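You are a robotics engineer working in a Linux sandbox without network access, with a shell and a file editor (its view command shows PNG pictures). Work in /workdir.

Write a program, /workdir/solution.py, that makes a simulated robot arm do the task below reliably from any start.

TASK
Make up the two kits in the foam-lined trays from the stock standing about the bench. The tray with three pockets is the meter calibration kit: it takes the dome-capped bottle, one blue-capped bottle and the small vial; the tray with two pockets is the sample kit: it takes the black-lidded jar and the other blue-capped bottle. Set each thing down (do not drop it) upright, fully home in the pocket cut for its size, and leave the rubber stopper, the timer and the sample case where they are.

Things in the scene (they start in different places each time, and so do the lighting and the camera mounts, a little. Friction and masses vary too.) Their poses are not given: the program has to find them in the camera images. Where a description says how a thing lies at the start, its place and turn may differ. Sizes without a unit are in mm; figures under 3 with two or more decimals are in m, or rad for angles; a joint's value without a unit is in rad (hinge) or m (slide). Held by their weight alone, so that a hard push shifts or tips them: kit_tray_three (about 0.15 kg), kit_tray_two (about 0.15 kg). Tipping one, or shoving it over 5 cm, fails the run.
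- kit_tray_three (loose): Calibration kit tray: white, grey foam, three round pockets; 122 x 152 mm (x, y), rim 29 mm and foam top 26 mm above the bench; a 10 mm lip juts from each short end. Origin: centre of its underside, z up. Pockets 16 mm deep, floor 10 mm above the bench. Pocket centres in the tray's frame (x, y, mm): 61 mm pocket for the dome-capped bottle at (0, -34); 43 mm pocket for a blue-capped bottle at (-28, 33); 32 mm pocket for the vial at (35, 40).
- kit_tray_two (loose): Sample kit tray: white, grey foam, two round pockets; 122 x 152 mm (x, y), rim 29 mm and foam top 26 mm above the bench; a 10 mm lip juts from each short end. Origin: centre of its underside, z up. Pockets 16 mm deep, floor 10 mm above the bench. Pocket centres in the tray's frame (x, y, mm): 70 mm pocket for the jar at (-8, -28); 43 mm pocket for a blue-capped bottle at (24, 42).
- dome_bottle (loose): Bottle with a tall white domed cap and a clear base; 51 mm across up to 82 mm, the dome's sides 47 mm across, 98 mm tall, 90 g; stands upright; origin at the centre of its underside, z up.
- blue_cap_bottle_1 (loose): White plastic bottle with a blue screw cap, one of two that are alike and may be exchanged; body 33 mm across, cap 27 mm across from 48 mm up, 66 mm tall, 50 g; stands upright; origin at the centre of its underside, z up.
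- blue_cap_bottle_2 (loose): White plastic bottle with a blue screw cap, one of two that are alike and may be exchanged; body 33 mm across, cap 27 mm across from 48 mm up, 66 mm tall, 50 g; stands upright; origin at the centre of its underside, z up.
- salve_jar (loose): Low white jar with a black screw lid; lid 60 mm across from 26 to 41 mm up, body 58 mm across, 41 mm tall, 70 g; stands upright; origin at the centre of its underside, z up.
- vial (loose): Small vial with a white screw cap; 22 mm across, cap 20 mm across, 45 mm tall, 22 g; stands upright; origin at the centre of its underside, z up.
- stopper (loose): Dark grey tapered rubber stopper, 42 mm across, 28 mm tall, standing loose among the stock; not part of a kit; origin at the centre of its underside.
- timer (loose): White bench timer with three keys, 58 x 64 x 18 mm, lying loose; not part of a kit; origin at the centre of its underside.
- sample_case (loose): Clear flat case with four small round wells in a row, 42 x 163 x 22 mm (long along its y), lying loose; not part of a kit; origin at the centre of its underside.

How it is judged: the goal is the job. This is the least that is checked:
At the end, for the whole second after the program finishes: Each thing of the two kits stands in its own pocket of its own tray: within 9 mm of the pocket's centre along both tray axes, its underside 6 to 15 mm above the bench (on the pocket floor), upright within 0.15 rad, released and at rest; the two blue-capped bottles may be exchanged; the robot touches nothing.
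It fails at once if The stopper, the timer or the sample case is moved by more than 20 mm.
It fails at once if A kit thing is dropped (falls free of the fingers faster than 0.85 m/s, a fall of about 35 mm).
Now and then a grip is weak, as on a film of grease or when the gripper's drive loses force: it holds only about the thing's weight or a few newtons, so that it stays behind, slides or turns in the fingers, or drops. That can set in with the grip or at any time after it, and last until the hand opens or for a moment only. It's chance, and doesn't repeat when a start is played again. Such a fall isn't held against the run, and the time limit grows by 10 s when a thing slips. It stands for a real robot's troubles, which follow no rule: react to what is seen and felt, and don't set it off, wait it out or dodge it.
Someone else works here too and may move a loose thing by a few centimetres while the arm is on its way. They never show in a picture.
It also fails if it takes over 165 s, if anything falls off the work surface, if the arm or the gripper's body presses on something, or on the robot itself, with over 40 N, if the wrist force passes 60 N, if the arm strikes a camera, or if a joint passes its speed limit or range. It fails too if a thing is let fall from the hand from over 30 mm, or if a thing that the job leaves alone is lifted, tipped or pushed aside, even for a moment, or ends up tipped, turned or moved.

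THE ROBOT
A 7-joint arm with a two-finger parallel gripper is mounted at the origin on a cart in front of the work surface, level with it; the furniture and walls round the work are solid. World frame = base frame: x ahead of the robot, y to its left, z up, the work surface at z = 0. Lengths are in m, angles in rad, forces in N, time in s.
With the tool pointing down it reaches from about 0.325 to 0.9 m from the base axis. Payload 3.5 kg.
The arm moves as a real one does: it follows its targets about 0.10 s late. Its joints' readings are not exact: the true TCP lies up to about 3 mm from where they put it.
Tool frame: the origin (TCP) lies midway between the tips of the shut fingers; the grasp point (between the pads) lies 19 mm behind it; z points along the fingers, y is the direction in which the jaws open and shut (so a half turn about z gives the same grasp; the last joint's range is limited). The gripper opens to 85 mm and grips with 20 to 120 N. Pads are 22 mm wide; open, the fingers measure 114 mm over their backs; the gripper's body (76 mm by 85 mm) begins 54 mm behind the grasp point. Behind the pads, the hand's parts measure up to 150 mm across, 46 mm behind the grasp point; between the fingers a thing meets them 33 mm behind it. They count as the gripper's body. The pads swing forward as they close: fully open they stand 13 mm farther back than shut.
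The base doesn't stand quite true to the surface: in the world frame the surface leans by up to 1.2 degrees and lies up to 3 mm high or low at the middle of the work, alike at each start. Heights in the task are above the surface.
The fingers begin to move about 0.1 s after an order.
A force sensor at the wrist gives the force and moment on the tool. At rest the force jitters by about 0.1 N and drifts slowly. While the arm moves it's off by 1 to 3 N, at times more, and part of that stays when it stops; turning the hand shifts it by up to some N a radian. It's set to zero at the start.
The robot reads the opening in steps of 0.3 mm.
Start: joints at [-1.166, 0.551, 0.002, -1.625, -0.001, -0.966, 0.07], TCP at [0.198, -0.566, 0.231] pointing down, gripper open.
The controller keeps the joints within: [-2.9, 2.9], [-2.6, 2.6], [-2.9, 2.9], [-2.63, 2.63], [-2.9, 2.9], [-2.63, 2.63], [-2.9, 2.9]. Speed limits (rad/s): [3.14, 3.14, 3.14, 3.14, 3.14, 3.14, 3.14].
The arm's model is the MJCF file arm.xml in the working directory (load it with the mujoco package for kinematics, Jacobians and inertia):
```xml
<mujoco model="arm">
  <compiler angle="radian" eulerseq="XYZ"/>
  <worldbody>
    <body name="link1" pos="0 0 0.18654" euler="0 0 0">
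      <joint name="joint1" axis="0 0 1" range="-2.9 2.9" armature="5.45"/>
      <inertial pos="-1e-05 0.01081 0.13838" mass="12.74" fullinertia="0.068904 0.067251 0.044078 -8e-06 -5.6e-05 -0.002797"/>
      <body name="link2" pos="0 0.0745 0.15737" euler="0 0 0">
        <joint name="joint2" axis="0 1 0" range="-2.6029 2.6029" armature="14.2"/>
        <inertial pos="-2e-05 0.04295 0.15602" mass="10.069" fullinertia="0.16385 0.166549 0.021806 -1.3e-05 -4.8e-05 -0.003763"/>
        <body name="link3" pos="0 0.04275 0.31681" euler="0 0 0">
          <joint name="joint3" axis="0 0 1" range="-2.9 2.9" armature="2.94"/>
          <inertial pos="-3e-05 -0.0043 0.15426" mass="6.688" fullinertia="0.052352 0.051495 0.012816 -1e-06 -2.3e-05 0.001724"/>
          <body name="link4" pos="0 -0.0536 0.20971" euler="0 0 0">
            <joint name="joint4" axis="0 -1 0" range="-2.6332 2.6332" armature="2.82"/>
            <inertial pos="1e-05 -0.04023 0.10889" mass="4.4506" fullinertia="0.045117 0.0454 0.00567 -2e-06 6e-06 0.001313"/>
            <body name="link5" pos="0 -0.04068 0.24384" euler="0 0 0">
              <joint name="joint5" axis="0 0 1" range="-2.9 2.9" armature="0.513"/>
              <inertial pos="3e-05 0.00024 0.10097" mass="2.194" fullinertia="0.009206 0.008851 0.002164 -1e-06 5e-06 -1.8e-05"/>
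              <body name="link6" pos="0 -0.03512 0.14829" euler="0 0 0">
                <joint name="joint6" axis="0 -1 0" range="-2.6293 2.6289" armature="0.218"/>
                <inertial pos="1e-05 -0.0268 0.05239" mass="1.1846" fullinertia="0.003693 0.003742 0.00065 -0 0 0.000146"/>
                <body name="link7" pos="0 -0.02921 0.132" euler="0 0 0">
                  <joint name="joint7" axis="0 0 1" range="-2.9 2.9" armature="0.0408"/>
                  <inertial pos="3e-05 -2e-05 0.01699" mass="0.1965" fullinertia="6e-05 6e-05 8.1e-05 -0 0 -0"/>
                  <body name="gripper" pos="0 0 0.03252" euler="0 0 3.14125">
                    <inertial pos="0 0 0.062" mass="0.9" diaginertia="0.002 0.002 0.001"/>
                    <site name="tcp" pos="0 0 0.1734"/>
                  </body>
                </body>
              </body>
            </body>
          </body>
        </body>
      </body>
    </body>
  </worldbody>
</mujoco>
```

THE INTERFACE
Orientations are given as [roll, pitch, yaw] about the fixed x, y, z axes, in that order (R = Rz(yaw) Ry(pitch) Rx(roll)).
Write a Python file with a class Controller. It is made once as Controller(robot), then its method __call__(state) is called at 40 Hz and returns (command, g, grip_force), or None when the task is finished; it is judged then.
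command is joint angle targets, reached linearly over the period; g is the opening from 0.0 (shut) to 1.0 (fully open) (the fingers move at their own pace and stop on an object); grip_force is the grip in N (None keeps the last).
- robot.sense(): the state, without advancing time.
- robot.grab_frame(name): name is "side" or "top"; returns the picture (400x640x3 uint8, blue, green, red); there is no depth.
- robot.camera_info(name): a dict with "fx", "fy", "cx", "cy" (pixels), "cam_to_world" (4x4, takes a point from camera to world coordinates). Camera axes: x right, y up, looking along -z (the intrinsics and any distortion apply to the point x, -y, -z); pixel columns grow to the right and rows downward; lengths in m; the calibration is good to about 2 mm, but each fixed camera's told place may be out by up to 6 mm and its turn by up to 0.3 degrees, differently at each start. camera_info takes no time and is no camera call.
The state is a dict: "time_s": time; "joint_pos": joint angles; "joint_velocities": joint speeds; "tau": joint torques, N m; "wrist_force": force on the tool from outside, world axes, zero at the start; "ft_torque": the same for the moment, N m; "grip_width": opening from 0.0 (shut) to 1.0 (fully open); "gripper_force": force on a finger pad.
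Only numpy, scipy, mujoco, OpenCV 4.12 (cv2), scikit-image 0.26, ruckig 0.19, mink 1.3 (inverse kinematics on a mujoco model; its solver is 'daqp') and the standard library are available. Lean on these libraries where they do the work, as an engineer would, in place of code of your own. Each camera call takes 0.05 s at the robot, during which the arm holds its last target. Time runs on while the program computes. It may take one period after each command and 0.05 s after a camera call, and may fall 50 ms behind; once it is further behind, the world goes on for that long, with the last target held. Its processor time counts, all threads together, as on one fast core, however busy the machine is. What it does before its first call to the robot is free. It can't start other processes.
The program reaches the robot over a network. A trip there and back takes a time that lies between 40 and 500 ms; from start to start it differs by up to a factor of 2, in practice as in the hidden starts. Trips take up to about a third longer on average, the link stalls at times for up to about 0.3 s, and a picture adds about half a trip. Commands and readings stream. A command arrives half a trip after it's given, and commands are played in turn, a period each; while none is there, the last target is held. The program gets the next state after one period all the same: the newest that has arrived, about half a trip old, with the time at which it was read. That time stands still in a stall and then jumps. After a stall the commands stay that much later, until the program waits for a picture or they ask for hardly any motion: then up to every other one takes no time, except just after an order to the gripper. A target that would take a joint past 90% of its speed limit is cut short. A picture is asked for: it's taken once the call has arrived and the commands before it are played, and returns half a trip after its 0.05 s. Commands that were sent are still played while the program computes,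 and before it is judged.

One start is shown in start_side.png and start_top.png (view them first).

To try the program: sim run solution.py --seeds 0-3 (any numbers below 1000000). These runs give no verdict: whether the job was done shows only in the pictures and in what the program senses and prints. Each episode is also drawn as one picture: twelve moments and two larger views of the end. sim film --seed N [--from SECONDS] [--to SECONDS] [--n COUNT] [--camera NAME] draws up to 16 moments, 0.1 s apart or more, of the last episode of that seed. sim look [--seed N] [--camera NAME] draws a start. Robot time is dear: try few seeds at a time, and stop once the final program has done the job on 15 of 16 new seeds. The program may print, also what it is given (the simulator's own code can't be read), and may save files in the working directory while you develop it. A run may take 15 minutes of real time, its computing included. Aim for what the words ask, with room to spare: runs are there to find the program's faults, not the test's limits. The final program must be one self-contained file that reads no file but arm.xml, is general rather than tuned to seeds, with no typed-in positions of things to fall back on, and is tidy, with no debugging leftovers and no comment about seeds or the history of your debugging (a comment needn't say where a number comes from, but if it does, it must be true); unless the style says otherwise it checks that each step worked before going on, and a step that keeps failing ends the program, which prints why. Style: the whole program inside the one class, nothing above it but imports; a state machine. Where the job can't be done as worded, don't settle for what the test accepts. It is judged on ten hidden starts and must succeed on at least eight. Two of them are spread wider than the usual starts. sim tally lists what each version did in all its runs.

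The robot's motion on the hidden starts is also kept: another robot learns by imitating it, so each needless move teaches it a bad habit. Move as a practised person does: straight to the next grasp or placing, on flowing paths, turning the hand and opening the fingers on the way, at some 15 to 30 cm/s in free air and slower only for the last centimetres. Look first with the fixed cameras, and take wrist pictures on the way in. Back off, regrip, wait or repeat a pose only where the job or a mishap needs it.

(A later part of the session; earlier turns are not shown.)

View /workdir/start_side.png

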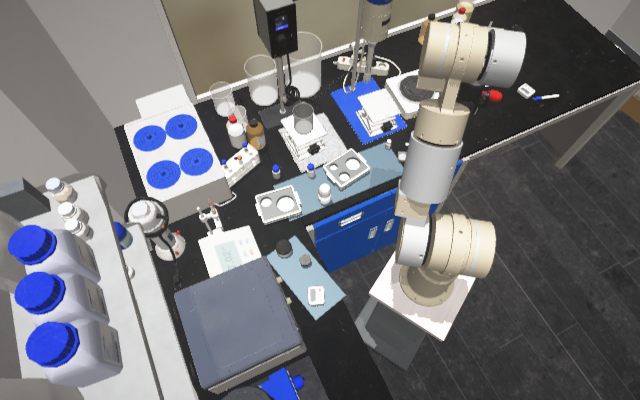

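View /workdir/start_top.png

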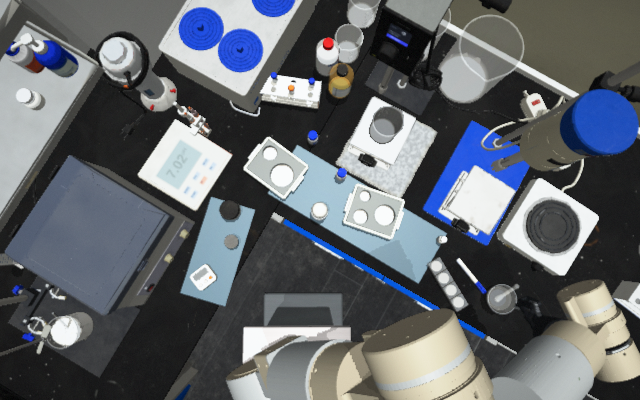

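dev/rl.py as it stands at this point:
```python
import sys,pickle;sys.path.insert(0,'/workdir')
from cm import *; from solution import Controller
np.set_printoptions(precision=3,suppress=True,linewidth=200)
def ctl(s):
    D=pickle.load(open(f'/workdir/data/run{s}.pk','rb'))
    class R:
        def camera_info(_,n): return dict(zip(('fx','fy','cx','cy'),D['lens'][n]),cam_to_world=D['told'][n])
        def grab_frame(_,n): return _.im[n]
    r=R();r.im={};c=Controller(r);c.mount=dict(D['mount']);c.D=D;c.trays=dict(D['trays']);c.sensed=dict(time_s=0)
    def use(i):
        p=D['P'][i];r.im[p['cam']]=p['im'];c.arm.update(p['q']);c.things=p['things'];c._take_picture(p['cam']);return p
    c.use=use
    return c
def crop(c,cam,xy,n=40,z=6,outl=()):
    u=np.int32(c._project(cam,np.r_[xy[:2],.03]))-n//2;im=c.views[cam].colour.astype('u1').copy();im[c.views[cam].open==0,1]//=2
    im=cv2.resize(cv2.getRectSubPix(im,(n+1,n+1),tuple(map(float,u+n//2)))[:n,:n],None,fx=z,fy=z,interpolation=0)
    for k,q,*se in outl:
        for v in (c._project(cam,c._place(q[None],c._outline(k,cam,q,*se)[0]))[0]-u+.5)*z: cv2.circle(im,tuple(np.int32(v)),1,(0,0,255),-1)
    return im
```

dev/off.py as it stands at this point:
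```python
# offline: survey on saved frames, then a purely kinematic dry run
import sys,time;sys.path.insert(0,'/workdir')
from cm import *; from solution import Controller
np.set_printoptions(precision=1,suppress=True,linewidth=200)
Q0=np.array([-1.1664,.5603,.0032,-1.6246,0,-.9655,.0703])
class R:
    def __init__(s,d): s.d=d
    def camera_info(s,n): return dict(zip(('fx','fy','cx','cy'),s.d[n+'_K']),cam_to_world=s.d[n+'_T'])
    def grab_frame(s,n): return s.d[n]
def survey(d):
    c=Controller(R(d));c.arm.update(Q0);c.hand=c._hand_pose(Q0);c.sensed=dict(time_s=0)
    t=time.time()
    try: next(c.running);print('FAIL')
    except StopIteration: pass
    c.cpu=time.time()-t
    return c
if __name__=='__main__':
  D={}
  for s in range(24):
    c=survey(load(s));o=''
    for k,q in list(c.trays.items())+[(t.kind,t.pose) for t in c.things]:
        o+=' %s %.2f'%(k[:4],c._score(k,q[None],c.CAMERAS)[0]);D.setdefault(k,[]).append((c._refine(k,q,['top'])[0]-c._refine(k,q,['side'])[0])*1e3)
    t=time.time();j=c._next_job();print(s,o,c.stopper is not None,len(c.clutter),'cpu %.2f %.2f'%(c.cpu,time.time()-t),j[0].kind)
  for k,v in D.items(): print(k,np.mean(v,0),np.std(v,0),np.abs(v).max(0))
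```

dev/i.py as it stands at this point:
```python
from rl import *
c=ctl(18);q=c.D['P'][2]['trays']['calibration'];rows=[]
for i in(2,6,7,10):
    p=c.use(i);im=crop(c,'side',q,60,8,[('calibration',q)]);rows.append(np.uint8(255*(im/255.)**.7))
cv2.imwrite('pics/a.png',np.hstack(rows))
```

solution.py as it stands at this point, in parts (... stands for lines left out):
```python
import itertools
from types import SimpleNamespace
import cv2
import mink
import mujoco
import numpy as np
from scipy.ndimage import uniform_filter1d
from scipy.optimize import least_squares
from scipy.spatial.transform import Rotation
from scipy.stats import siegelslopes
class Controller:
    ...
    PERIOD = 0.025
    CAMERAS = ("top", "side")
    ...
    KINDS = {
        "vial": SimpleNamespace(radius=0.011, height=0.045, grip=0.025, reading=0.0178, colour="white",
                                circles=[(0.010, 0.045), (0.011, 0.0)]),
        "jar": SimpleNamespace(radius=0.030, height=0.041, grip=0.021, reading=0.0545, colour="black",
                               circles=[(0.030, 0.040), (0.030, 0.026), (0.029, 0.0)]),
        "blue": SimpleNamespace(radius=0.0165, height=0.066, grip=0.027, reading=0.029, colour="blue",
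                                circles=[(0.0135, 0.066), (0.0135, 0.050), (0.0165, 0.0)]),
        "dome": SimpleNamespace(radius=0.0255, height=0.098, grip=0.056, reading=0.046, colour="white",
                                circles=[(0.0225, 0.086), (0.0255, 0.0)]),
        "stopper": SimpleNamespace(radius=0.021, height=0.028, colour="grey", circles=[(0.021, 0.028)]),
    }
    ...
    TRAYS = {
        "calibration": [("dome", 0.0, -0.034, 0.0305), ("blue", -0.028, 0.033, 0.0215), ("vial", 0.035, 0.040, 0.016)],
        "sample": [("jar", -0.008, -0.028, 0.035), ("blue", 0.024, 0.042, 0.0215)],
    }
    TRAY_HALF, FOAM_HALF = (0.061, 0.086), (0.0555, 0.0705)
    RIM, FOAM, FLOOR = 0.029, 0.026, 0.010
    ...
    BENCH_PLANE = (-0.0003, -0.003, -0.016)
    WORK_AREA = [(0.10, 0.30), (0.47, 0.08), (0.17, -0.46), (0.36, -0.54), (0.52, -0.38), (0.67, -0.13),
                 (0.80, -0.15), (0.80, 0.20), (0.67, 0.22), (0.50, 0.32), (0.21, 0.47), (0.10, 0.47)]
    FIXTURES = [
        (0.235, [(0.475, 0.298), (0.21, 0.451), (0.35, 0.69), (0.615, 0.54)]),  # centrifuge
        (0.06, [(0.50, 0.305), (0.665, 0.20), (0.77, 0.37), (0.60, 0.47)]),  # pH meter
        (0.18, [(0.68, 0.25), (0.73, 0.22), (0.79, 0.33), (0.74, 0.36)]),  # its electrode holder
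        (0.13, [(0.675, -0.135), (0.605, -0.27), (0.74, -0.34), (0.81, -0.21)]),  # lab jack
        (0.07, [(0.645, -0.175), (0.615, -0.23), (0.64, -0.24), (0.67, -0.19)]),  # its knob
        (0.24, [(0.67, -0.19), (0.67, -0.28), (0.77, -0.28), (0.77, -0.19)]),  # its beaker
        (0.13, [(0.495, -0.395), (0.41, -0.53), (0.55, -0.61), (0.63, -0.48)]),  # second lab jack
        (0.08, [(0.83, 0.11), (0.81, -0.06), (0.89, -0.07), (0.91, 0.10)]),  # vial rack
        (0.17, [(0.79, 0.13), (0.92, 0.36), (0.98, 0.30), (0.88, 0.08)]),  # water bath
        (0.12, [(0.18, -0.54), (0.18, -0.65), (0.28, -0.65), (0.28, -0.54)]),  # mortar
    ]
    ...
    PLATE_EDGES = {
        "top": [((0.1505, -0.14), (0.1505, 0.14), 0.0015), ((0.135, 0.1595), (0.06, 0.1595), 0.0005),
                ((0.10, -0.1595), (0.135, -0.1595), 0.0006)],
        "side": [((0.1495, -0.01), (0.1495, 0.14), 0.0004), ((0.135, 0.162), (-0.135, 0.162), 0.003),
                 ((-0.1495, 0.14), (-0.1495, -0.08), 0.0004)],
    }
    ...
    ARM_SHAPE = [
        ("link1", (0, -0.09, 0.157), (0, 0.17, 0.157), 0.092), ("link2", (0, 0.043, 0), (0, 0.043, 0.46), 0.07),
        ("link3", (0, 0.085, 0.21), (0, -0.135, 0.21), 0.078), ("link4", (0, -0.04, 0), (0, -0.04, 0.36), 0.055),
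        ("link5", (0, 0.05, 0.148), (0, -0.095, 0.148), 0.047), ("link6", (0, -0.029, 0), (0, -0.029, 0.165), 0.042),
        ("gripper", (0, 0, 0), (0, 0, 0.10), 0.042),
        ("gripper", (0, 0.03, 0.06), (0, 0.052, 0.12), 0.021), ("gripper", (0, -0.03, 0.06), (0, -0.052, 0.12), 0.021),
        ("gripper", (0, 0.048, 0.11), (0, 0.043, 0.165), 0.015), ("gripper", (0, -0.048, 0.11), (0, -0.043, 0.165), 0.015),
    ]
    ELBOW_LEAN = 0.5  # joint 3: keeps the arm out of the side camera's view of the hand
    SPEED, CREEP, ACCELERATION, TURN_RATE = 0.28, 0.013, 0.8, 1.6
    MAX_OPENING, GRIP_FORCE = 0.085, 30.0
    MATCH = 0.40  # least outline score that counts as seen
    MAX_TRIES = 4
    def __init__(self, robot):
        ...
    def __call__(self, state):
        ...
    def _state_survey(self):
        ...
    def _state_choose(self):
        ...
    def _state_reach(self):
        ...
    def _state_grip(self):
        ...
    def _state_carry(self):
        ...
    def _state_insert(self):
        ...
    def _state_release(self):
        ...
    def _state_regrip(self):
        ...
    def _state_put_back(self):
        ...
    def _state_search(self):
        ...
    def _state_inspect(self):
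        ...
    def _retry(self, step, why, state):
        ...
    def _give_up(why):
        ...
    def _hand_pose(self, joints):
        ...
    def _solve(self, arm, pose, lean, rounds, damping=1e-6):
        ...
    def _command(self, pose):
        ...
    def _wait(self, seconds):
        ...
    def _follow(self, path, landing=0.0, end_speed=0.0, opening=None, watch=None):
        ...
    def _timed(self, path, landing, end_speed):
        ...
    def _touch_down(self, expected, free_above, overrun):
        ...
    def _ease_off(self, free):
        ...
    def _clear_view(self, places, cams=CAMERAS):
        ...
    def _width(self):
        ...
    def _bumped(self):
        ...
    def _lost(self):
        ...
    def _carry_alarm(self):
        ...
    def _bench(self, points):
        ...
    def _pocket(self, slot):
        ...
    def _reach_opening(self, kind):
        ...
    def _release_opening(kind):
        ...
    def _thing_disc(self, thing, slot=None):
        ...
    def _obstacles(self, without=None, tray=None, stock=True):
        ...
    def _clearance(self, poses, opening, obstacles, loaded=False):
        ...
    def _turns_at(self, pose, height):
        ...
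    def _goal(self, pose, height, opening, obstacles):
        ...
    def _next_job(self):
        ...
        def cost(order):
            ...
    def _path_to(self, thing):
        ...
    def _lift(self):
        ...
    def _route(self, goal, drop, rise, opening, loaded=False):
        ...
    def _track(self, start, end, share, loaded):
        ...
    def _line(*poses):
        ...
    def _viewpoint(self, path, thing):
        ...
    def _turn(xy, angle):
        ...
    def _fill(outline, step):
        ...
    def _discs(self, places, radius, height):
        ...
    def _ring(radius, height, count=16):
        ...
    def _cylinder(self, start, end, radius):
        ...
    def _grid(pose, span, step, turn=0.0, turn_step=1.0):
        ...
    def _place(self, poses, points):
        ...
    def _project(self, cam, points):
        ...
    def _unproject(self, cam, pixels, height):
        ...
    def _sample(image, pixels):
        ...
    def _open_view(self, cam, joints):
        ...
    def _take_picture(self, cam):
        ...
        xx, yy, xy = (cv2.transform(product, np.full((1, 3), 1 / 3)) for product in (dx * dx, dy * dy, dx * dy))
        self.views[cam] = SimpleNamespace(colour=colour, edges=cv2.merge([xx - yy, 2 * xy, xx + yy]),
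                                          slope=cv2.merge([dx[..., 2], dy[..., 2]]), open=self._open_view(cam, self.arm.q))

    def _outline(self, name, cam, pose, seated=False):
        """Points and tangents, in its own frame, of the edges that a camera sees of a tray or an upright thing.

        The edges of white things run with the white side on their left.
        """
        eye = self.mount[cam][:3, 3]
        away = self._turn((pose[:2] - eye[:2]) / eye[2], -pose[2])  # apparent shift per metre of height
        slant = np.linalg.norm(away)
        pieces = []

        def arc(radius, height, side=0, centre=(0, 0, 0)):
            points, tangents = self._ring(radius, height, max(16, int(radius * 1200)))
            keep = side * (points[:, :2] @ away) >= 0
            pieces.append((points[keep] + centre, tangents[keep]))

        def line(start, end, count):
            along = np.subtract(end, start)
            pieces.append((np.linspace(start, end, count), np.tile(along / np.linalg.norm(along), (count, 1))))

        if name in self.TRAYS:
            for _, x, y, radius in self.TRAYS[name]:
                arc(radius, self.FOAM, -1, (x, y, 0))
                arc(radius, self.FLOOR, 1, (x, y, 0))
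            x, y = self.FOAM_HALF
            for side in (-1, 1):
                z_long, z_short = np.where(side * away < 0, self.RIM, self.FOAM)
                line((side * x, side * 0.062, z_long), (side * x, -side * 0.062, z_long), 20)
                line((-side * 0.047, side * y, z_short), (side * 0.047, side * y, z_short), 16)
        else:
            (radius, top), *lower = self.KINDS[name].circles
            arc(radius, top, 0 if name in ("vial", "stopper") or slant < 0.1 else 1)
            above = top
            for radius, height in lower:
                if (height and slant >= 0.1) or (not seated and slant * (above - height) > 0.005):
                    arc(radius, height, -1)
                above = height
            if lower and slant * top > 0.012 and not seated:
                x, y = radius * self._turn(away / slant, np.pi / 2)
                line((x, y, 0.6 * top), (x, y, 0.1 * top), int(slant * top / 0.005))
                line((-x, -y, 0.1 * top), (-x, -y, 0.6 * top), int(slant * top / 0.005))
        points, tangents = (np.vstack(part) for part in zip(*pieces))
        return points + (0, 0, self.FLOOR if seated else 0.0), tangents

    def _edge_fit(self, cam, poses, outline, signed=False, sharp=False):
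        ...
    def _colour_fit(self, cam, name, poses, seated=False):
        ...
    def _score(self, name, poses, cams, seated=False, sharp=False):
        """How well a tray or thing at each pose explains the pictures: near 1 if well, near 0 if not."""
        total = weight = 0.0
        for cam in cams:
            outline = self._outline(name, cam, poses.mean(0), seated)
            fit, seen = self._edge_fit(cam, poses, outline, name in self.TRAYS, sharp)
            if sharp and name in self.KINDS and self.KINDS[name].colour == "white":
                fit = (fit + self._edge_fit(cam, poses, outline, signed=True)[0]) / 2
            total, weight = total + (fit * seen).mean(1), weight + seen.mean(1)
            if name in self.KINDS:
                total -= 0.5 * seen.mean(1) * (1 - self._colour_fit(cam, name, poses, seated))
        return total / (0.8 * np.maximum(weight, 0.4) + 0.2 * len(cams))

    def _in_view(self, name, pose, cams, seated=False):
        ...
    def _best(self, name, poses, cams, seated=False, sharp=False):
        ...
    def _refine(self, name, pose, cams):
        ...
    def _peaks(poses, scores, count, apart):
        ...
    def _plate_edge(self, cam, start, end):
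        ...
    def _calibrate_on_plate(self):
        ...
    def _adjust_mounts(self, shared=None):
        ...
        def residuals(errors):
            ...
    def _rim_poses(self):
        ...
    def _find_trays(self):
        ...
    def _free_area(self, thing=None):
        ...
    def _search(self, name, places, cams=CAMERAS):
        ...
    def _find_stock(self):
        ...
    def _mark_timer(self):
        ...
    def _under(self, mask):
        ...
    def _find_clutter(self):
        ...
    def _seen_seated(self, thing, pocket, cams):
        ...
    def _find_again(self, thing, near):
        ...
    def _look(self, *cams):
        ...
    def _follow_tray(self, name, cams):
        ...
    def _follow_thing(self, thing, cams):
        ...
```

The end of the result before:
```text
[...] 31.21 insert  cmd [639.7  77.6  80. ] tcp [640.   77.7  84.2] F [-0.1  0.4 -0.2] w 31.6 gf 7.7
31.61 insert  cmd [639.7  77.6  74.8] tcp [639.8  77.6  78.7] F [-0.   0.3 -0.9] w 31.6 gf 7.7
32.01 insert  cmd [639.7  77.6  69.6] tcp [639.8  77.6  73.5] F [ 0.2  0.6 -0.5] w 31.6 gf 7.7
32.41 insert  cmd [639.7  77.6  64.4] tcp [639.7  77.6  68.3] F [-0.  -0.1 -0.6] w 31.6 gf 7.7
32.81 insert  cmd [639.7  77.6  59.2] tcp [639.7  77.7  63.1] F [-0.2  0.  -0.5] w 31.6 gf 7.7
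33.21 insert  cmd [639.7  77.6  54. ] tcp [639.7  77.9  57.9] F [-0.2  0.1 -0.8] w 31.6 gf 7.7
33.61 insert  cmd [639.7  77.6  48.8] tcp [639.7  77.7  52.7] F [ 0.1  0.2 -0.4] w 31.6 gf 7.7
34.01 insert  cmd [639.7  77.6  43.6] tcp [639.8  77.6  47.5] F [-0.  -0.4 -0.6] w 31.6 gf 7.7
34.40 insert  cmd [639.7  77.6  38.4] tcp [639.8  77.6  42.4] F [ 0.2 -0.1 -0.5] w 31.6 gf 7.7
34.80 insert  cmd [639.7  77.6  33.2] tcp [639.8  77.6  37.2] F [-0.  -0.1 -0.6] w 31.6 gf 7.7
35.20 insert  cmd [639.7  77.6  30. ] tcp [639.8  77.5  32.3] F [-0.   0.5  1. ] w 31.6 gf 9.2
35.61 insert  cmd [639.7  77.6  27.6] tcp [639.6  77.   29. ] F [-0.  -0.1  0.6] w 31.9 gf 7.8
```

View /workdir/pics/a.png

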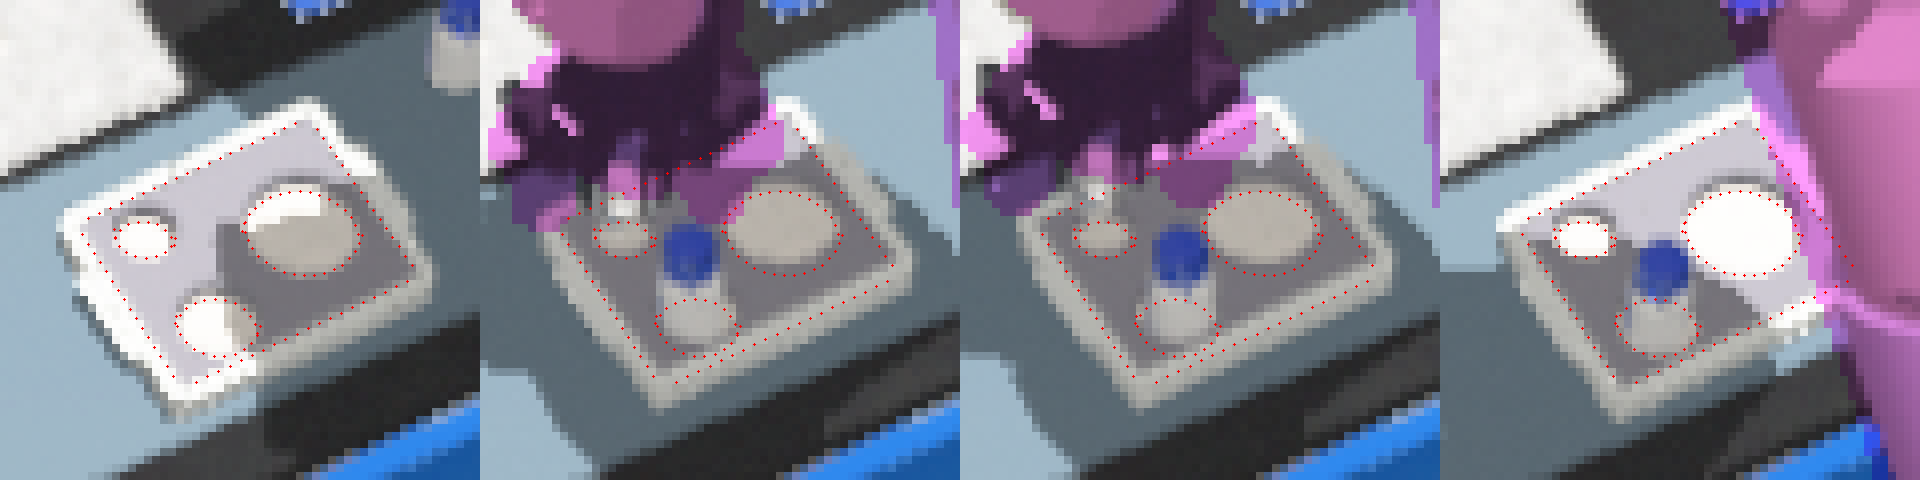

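```bash
cd /workdir; sim film --seed 18 --from 33.0 --to 41 --n 16 | tee /tmp/f; python - <<'E'
import cv2,numpy as np
im=cv2.imread(open('/tmp/f').read().split()[-1]);print(im.shape)
h,w=im.shape[0]//4,im.shape[1]//4
T=[cv2.resize(im[i*h+int(.33*h):i*h+int(.51*h),j*w+int(.46*w):j*w+int(.62*w)],(440,372),interpolation=cv2.INTER_CUBIC) for i in range(4) for j in range(4)]
cv2.imwrite('pics/a.png',np.uint8(255*(np.vstack([np.hstack(T[i:i+4]) for i in range(0,16,4)])/255.)**.7))
E
sim tally | tail -4
```

View /workdir/pics/a.png

```text
picture: /workdir/pics/part_2_18.png
(900, 1200, 3)
version 4, dev/logged.py: 12 runs, on seeds 0-11; peak wrist force 48 N, highest fall 0 mm, largest shift of a thing to be left alone 0 mm
version 5, dev/logged.py: 4 runs, on seeds 5,8,10-11; peak wrist force 37 N, highest fall 0 mm, largest shift of a thing to be left alone 0 mm
version 6, dev/logged.py: 12 runs, on seeds 12-23; peak wrist force 28 N, highest fall 1 mm, largest shift of a thing to be left alone 0 mm
The program as it stands hasn't run.
```

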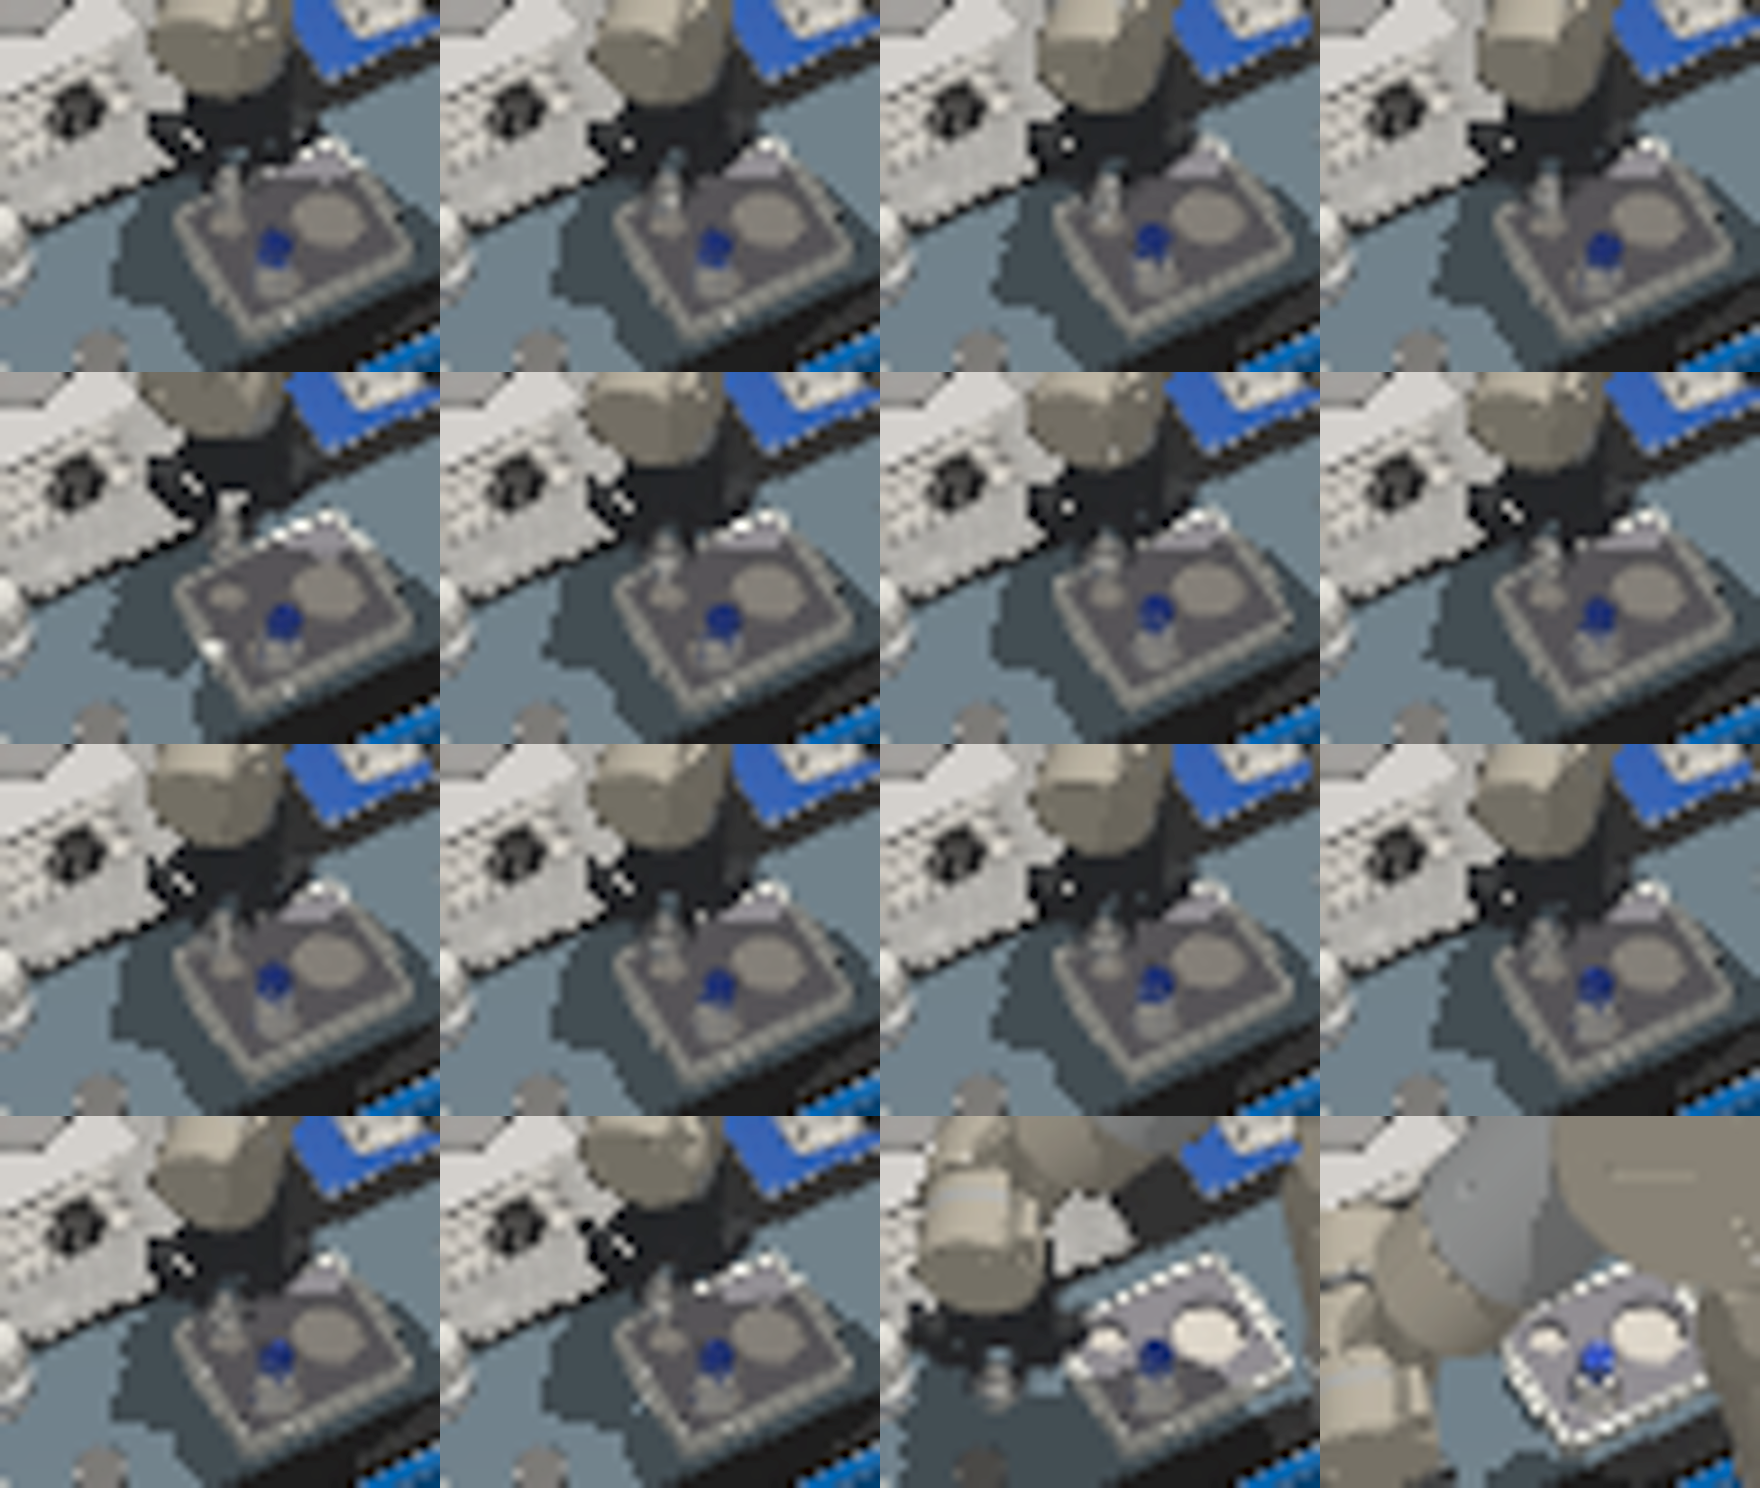

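```bash
cd /workdir; python - <<'E'
s=open('/workdir/solution.py').read()
a='''            if sharp and name in self.KINDS and self.KINDS[name].colour == "white":
                fit = (fit + self._edge_fit(cam, poses, outline, signed=True)[0]) / 2
'''
assert a in s
s=s.replace(a,'').replace("The edges of white things run with the white side on their left.","A tray's edges run with the white side on their left.")
open('/workdir/solution.py','w').write(s)
E
cat > dev/k.py <<'E'
from rl import *; import glob
S={};O=[]
for s in [0,1,2,3,4,5,6,7,9,10,11,12,13,14,15,17,19,20,21,22,23]:
    c=ctl(s);D=c.D;fin=D['things'];yaw={}
    for i,p in enumerate(D['P']):
        if i<1: continue
        c.use(i);cam=p['cam']
        for n,t in enumerate(p['things'] or fin):
            slot=fin[n].slot
            if not slot: continue
            q=c._pocket(slot);filled=bool(p['things']) and t.slot is not None
            if not filled and any(o.slot==slot for o in p['things']): continue
            if c._in_view(t.kind,q,[cam],True)<.9 or p['state']=='insert': continue
            b,sc=c._best(t.kind,c._grid(q,.0045,.0015),[cam],seated=True)
            eye=c.mount[cam][:3,3];aw=(q[:2]-eye[:2]);aw/=np.linalg.norm(aw);pts,tg=c._ring(c.TRAYS[slot[0]][slot[1]][3],c.FLOOR,48);k=pts[:,:2]@aw>.75*np.linalg.norm(pts[0,:2])
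            em=c._edge_fit(cam,c._grid(q,.0015,.0015),(pts[k],tg[k]),signed=True)[0].mean(1).max()
            S.setdefault((t.kind,cam,filled),[]).append((sc,em))
            if filled and t.kind in('blue','jar') and (cam=='top' or t.kind=='blue'):
                b=c._best(t.kind,c._grid(q,.007,.0005),[cam],seated=True,sharp=True)[0]
                e=[e for e in D['E'] if np.linalg.norm(e[4][:2]-q[:2])<.01][-1]
                O.append((s,n,t.kind=='jar',*q[:2],*(b-q)[:2]*1e3,e[4][3],*e[3][:2]))
for k in sorted(S):
    v=np.array(S[k]);print(k,len(v),'thing',np.percentile(v[:,0],[0,10,50,90,100]).round(2),'empty',np.percentile(v[:,1],[0,10,50,90,100]).round(2),'diff',np.percentile(v[:,0]-v[:,1],[0,10,50,90,100]).round(2))
O=np.array(O);M=np.array([np.median(O[(O[:,0]==s)&(O[:,1]==n)],0) for s,n in sorted({(a,b) for a,b in O[:,:2]})])
T=c._turn(M[:,5:7],-M[:,7]);print('world mean',M[:,5:7].mean(0),'tool x,y std',T.std(0),'max',abs(T).max(0),'radial',np.percentile(np.hypot(*T.T),[50,90,100]))
for lab,k in(('left tray',M[:,4]>-.08),('right tray',M[:,4]<-.08),('from left mat',M[:,9]>.15),('from right',M[:,9]<-.25)): print(lab,k.sum(),M[k,5:7].mean(0),M[k,5:7].std(0))
E
python dev/k.py
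cat > dev/l.py <<'E'
from off import *
C=[survey(load(s)) for s in range(0,24)]
for k,i in(('dome',2),):
  for r in(.021,.0235,.0255):
    print(r,[(z,round(float(np.mean([(lambda o:c._edge_fit('side',c.things[i].pose[None],(o[0][m:=(o[0][:,:2]@(c.things[i].pose[:2]-c.mount['side'][:2,3])<0)],o[1][m]),sharp=True)[0].mean())(c._ring(r,z/1e3,32)) for c in C])),2)) for z in range(0,70,5)])
E
OMP_NUM_THREADS=1 python dev/l.py
```

```text
('blue', 'side', False) 132 thing [-0.65 -0.55 -0.5  -0.43 -0.14] empty [0.92 0.97 0.98 0.99 0.99] diff [-1.58 -1.53 -1.47 -1.37 -1.12]
('blue', 'side', True) 117 thing [0.47 0.66 0.82 0.92 0.94] empty [-0.3   0.38  0.73  0.84  0.91] diff [-0.35 -0.12  0.1   0.51  1.2 ]
('blue', 'top', False) 6 thing [-0.04 -0.03  0.06  0.12  0.17] empty [0.96 0.96 0.97 0.98 0.98] diff [-1.01 -0.99 -0.91 -0.85 -0.79]
('blue', 'top', True) 32 thing [0.82 0.85 0.89 0.93 0.93] empty [-0.81 -0.62 -0.4  -0.16 -0.12] diff [0.98 1.06 1.33 1.48 1.69]
('dome', 'side', False) 79 thing [-0.03  0.16  0.56  0.67  0.78] empty [0.84 0.97 0.98 0.99 0.99] diff [-1.01 -0.82 -0.42 -0.3  -0.18]
('dome', 'side', True) 30 thing [0.38 0.57 0.62 0.73 0.78] empty [-0.57 -0.33 -0.07  0.12  0.3 ] diff [0.3  0.49 0.7  0.97 1.26]
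('dome', 'top', False) 8 thing [0.78 0.78 0.85 0.9  0.93] empty [0.97 0.97 0.97 0.98 0.98] diff [-0.19 -0.19 -0.12 -0.07 -0.04]
('dome', 'top', True) 8 thing [0.78 0.81 0.87 0.91 0.93] empty [0.57 0.57 0.77 0.89 0.9 ] diff [-0.01  0.    0.09  0.22  0.25]
('jar', 'side', False) 67 thing [0.14 0.18 0.29 0.35 0.37] empty [0.95 0.97 0.98 0.99 0.99] diff [-0.83 -0.79 -0.69 -0.63 -0.61]
('jar', 'side', True) 44 thing [0.77 0.9  0.93 0.95 0.95] empty [-0.27 -0.18 -0.05  0.06  0.38] diff [0.49 0.85 1.   1.11 1.2 ]
('jar', 'top', False) 4 thing [0.43 0.43 0.44 0.45 0.45] empty [0.97 0.97 0.97 0.98 0.98] diff [-0.54 -0.54 -0.54 -0.53 -0.52]
('jar', 'top', True) 14 thing [0.9  0.91 0.95 0.96 0.96] empty [-0.88 -0.88 -0.81 -0.63 -0.33] diff [1.27 1.54 1.75 1.83 1.84]
('vial', 'side', False) 59 thing [-0.12  0.03  0.19  0.27  0.34] empty [0.88 0.96 0.98 0.98 0.99] diff [-1.11 -0.94 -0.79 -0.71 -0.64]
('vial', 'side', True) 72 thing [0.1  0.29 0.42 0.6  0.7 ] empty [-0.3  -0.17  0.05  0.5   0.84] diff [-0.57 -0.01  0.42  0.64  0.85]
('vial', 'top', False) 4 thing [0.63 0.66 0.72 0.82 0.85] empty [0.97 0.97 0.97 0.97 0.97] diff [-0.33 -0.31 -0.26 -0.16 -0.12]
('vial', 'top', True) 15 thing [-0.08  0.39  0.71  0.81  0.87] empty [-0.7  -0.12  0.85  0.95  0.98] diff [-0.27 -0.26 -0.07  0.39  0.94]
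world mean [1.973 0.527] tool x,y std [1.867 2.177] max [4.815 5.543] radial [2.733 4.612 6.6  ]
left tray 32 [1.602 1.117] [1.506 1.752]
right tray 24 [ 2.469 -0.26 ] [1.577 1.582]
from left mat 19 [1.447 0.105] [1.383 2.068]
from right 7 [ 2.821 -0.   ] [1.551 1.512]
0.021 [(0, 1.05), (5, 1.01), (10, 0.94), (15, 0.9), (20, 0.86), (25, 0.76), (30, 0.58), (35, 0.43), (40, 0.5), (45, 0.69), (50, 0.79), (55, 0.75), (60, 0.6), (65, 0.52)]
0.0235 [(0, 1.04), (5, 1.09), (10, 1.07), (15, 1.02), (20, 1.01), (25, 1.0), (30, 0.9), (35, 0.7), (40, 0.51), (45, 0.53), (50, 0.66), (55, 0.77), (60, 0.74), (65, 0.61)]
0.0255 [(0, 0.91), (5, 1.04), (10, 1.07), (15, 1.04), (20, 1.0), (25, 1.03), (30, 1.02), (35, 0.91), (40, 0.7), (45, 0.53), (50, 0.54), (55, 0.65), (60, 0.71), (65, 0.66)]
```

```bash
cd /workdir; cat > dev/m.py <<'E'
from rl import *
R=[]
for s in map(int,sys.argv[1:]):
    c=ctl(s);D=c.D;fin=D['things'];L=D['L'];O={}
    for i,p in enumerate(D['P']):
        if i<2 or p['state']=='insert': continue
        c.use(i);cam=p['cam']
        for n,t in enumerate(p['things']):
            if not t.slot or t.kind in('vial','dome'): continue
            q=c._pocket(t.slot)
            if c._in_view(t.kind,q,[cam],True)<.9: continue
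            b=c._best(t.kind,c._grid(q,.007,.0005),[cam],seated=True,sharp=True)[0]
            e=[e for e in D['E'] if np.linalg.norm(e[4][:2]-q[:2])<.01]
            if not e: continue
            e=e[-1];g=[l for l in L if l['state']=='grip' and l['time_s']<e[1]][-1]
            O.setdefault((n,cam),[]).append((s,cam=='side',t.kind=='jar',*(b[:2]-e[4][:2])*1e3,*e[4][[0,1,3]],*g['cmd'][[0,1,3]]))
    R+=[np.median(v,0) for v in O.values()]
R=np.array(R);print(len(R))
for k in(0,1):
  for j in(0,1): m=(R[:,1]==k)&(R[:,2]==j);print('side' if k else 'top','jar' if j else 'blue',m.sum(),R[m,3:5].mean(0),R[m,3:5].std(0))
def B(p,n):
    x,y=p[0]-.5,p[1];return np.array([[1,0,-y,x,y,x],[0,1,x,y,x,-y]])[:,:n]
for n in(0,2,4,6):
    A=[];Y=[]
    for r in R:
        xp,xg=np.array([np.cos(r[7]),np.sin(r[7])]),np.array([np.cos(r[10]),np.sin(r[10])]);aw=(r[5:7]-(.09,.63));aw/=np.linalg.norm(aw)
        A.append(np.c_[B(r[5:7],n)-np.outer(xp,xg@B(r[8:10],n)),aw*r[1]*r[2],aw*r[1]*(1-r[2])]);Y.append(r[3:5])
    A=np.vstack(A);Y=np.concatenate(Y);x=np.linalg.lstsq(A,Y,rcond=None)[0];res=(Y-A@x).reshape(-1,2)
    print(n,x.round(1),'se',(res.std()*np.sqrt(np.diag(np.linalg.inv(A.T@A)))).round(1),'res',c._turn(res,-R[:,7]).std(0),np.percentile(np.hypot(*res.T),[50,90,100]))
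E
python dev/m.py 0 1 2 3 4 5 6 7 9 10 11 12 13 14 15 16 17 18 19 20 21 22 23
cat > dev/i.py <<'E'
from rl import *
c=ctl(16);rows=[]
for i in(6,8):
    p=c.use(i);q=np.array([.603,-.082,0]);G=c._grid(q,.03,.002)
    for sh in(False,True):
        sc=c._score('dome',G,['side'],sharp=sh);pk=list(c._peaks(G,sc,3,.008));print(i,sh,[(k[:2],c._score('dome',k[None],['side'],sharp=sh)) for k in pk])
    rows+=[crop(c,'side',q,44,10,[('dome',k)]) for k in pk[:2]]
cv2.imwrite('pics/a.png',np.hstack(rows))
E
python dev/i.py
```

View /workdir/pics/a.png

```text
113
top blue 30 [2.058 1.248] [1.322 1.59 ]
top jar 15 [1.4   0.667] [1.227 2.055]
side blue 46 [2.147 0.428] [1.605 1.689]
side jar 22 [1.023 0.193] [1.361 2.585]
0 [0.5 0.8] se [0.4 0.3] res [1.825 2.03 ] [2.708 4.301 6.985]
2 [1.8 1.2 0.5 0.6] se [0.2 0.2 0.3 0.2] res [1.599 1.538] [1.71  3.517 5.665]
4 [1.8 1.  1.5 2.5 0.1 0.5] se [0.2 0.2 0.8 0.7 0.3 0.2] res [1.554 1.494] [1.706 3.512 5.395]
6 [ 2.1  0.8  1.2  1.2  1.4 -2.3  0.1  0.5] se [0.2 0.3 0.9 0.8 0.7 0.9 0.3 0.2] res [1.492 1.482] [1.61  3.441 4.875]
6 False [(array([ 0.623, -0.102]), array([0.435])), (array([ 0.601, -0.076]), array([0.432])), (array([ 0.615, -0.1  ]), array([0.423]))]
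6 True [(array([ 0.621, -0.112]), array([0.752])), (array([ 0.613, -0.098]), array([0.637])), (array([ 0.615, -0.106]), array([0.522]))]
8 False [(array([ 0.599, -0.088]), array([0.506])), (array([ 0.609, -0.104]), array([0.455])), (array([ 0.595, -0.08 ]), array([0.405]))]
8 True [(array([ 0.599, -0.088]), array([0.686])), (array([ 0.607, -0.102]), array([0.568])), (array([ 0.617, -0.112]), array([0.519]))]
```

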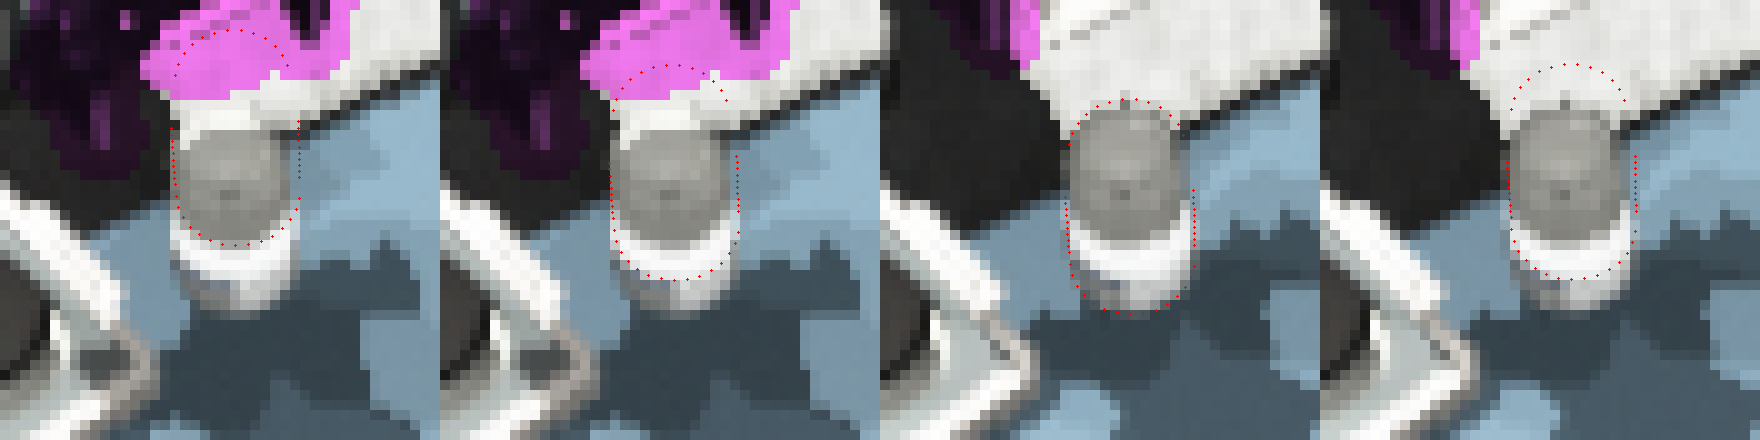

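```bash
cd /workdir; sed -i 's/(0.8 \* np.maximum(weight, 0.4) + 0.2 \* len(cams))/(0.8 * max(weight.max(), 0.4) + 0.2 * len(cams))/' solution.py; cat > dev/n.py <<'E'
from rl import *; import copy
SET=[]
for s in range(24):
    c=ctl(s);D=c.D
    for i,p in enumerate(D['P']):
        if i<2 or p['state']!='reach' or p['cur'] is None: continue
        t=p['things'][p['cur']];t0=D['P'][2]['things'][p['cur']]
        if np.linalg.norm(t.pose-t0.pose)>1e-6 or (t.kind=='dome' and s in(2,3,8,9,13,16,18,20,23)): continue
        c.use(i);SET.append((s,copy.copy(c),dict(c.views),p['cam'],t.kind,t.pose))
def ev(kind,label=''):
    E=[];S=[]
    for s,c,v,cam,k,q in SET:
        if k!=kind: continue
        c.views=v;pl=c._grid(q+(.011,-.007,0),.05,.004);f,sc=c._search(k,pl,[cam]);E.append(np.linalg.norm(f-q)*1e3);S.append(sc)
    print(kind,label,np.sort(E)[[len(E)//2,-5,-4,-3,-2,-1]].round(1),len(E),'score',np.sort(S)[[0,1,2,len(S)//2]].round(2))
K=Controller.KINDS
for k in('vial','jar','blue','dome'): ev(k)
for cs in([(.0225,.086),(.0235,.053),(.0255,0)],[(.0225,.086),(.022,.05),(.0255,0)],[(.0225,.086),(.0235,.053),(.0255,.028),(.0255,0)],[(.0225,.086),(.0235,.04),(.0255,0)],[(.0225,.086),(.0255,.028),(.0255,0)],[(.0225,.086),(.0245,.003)],[(.0225,.086),(.0235,.053),(.0245,.003)]):
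    K['dome'].circles=cs;ev('dome',cs)
for cs in([(.010,.045),(.0105,.002)],[(.010,.044),(.010,.035),(.011,0)]): K['vial'].circles=cs;ev('vial',cs)
for cs in([(.0295,.04),(.030,.026)],[(.0295,.04),(.030,.026),(.028,.002)]): K['jar'].circles=cs;ev('jar',cs)
E
OMP_NUM_THREADS=1 python dev/n.py
```

```text
vial  [ 1.6  3.2  3.6  3.6  5.7 15.9] 24 score [0.24 0.36 0.43 0.65]
jar  [2.  2.8 3.4 3.5 3.6 9.2] 23 score [0.44 0.45 0.51 0.67]
blue  [0.9 1.8 1.8 1.9 2.5 2.7] 47 score [0.43 0.55 0.56 0.75]
dome  [3.  3.6 4.  4.3 5.3 5.3] 14 score [0.44 0.47 0.53 0.72]
dome [(0.0225, 0.086), (0.0235, 0.053), (0.0255, 0)] [2.4 3.  3.5 3.8 3.8 4.9] 14 score [0.49 0.5  0.61 0.68]
dome [(0.0225, 0.086), (0.022, 0.05), (0.0255, 0)] [2.3 3.  3.1 3.4 3.9 4.7] 14 score [0.5  0.5  0.58 0.69]
dome [(0.0225, 0.086), (0.0235, 0.053), (0.0255, 0.028), (0.0255, 0)] [ 1.4  3.2  3.3  4.1  4.9 11. ] 14 score [0.53 0.54 0.62 0.71]
dome [(0.0225, 0.086), (0.0235, 0.04), (0.0255, 0)] [4.6 5.9 6.  6.2 7.4 7.8] 14 score [0.45 0.5  0.6  0.67]
dome [(0.0225, 0.086), (0.0255, 0.028), (0.0255, 0)] [1.2 2.8 3.3 4.  5.  5.6] 14 score [0.52 0.54 0.59 0.72]
dome [(0.0225, 0.086), (0.0245, 0.003)] [2.3 3.  3.2 3.5 4.1 4.3] 14 score [0.5  0.53 0.57 0.7 ]
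dome [(0.0225, 0.086), (0.0235, 0.053), (0.0245, 0.003)] [1.8 2.9 3.  3.1 3.2 3.8] 14 score [0.52 0.53 0.62 0.68]
vial [(0.01, 0.045), (0.0105, 0.002)] [ 1.7  3.1  3.3  3.5  5.  70.7] 24 score [0.23 0.37 0.42 0.65]
vial [(0.01, 0.044), (0.01, 0.035), (0.011, 0)] [ 2.7  7.  13.9 14.  17.  49.1] 24 score [0.28 0.44 0.44 0.58]
jar [(0.0295, 0.04), (0.03, 0.026)] [ 2.2  4.3  6.   8.8 12.1 60.1] 23 score [0.39 0.45 0.48 0.71]
jar [(0.0295, 0.04), (0.03, 0.026), (0.028, 0.002)] [2.8 4.6 4.6 4.7 6.3 7.1] 23 score [0.44 0.45 0.49 0.68]
```

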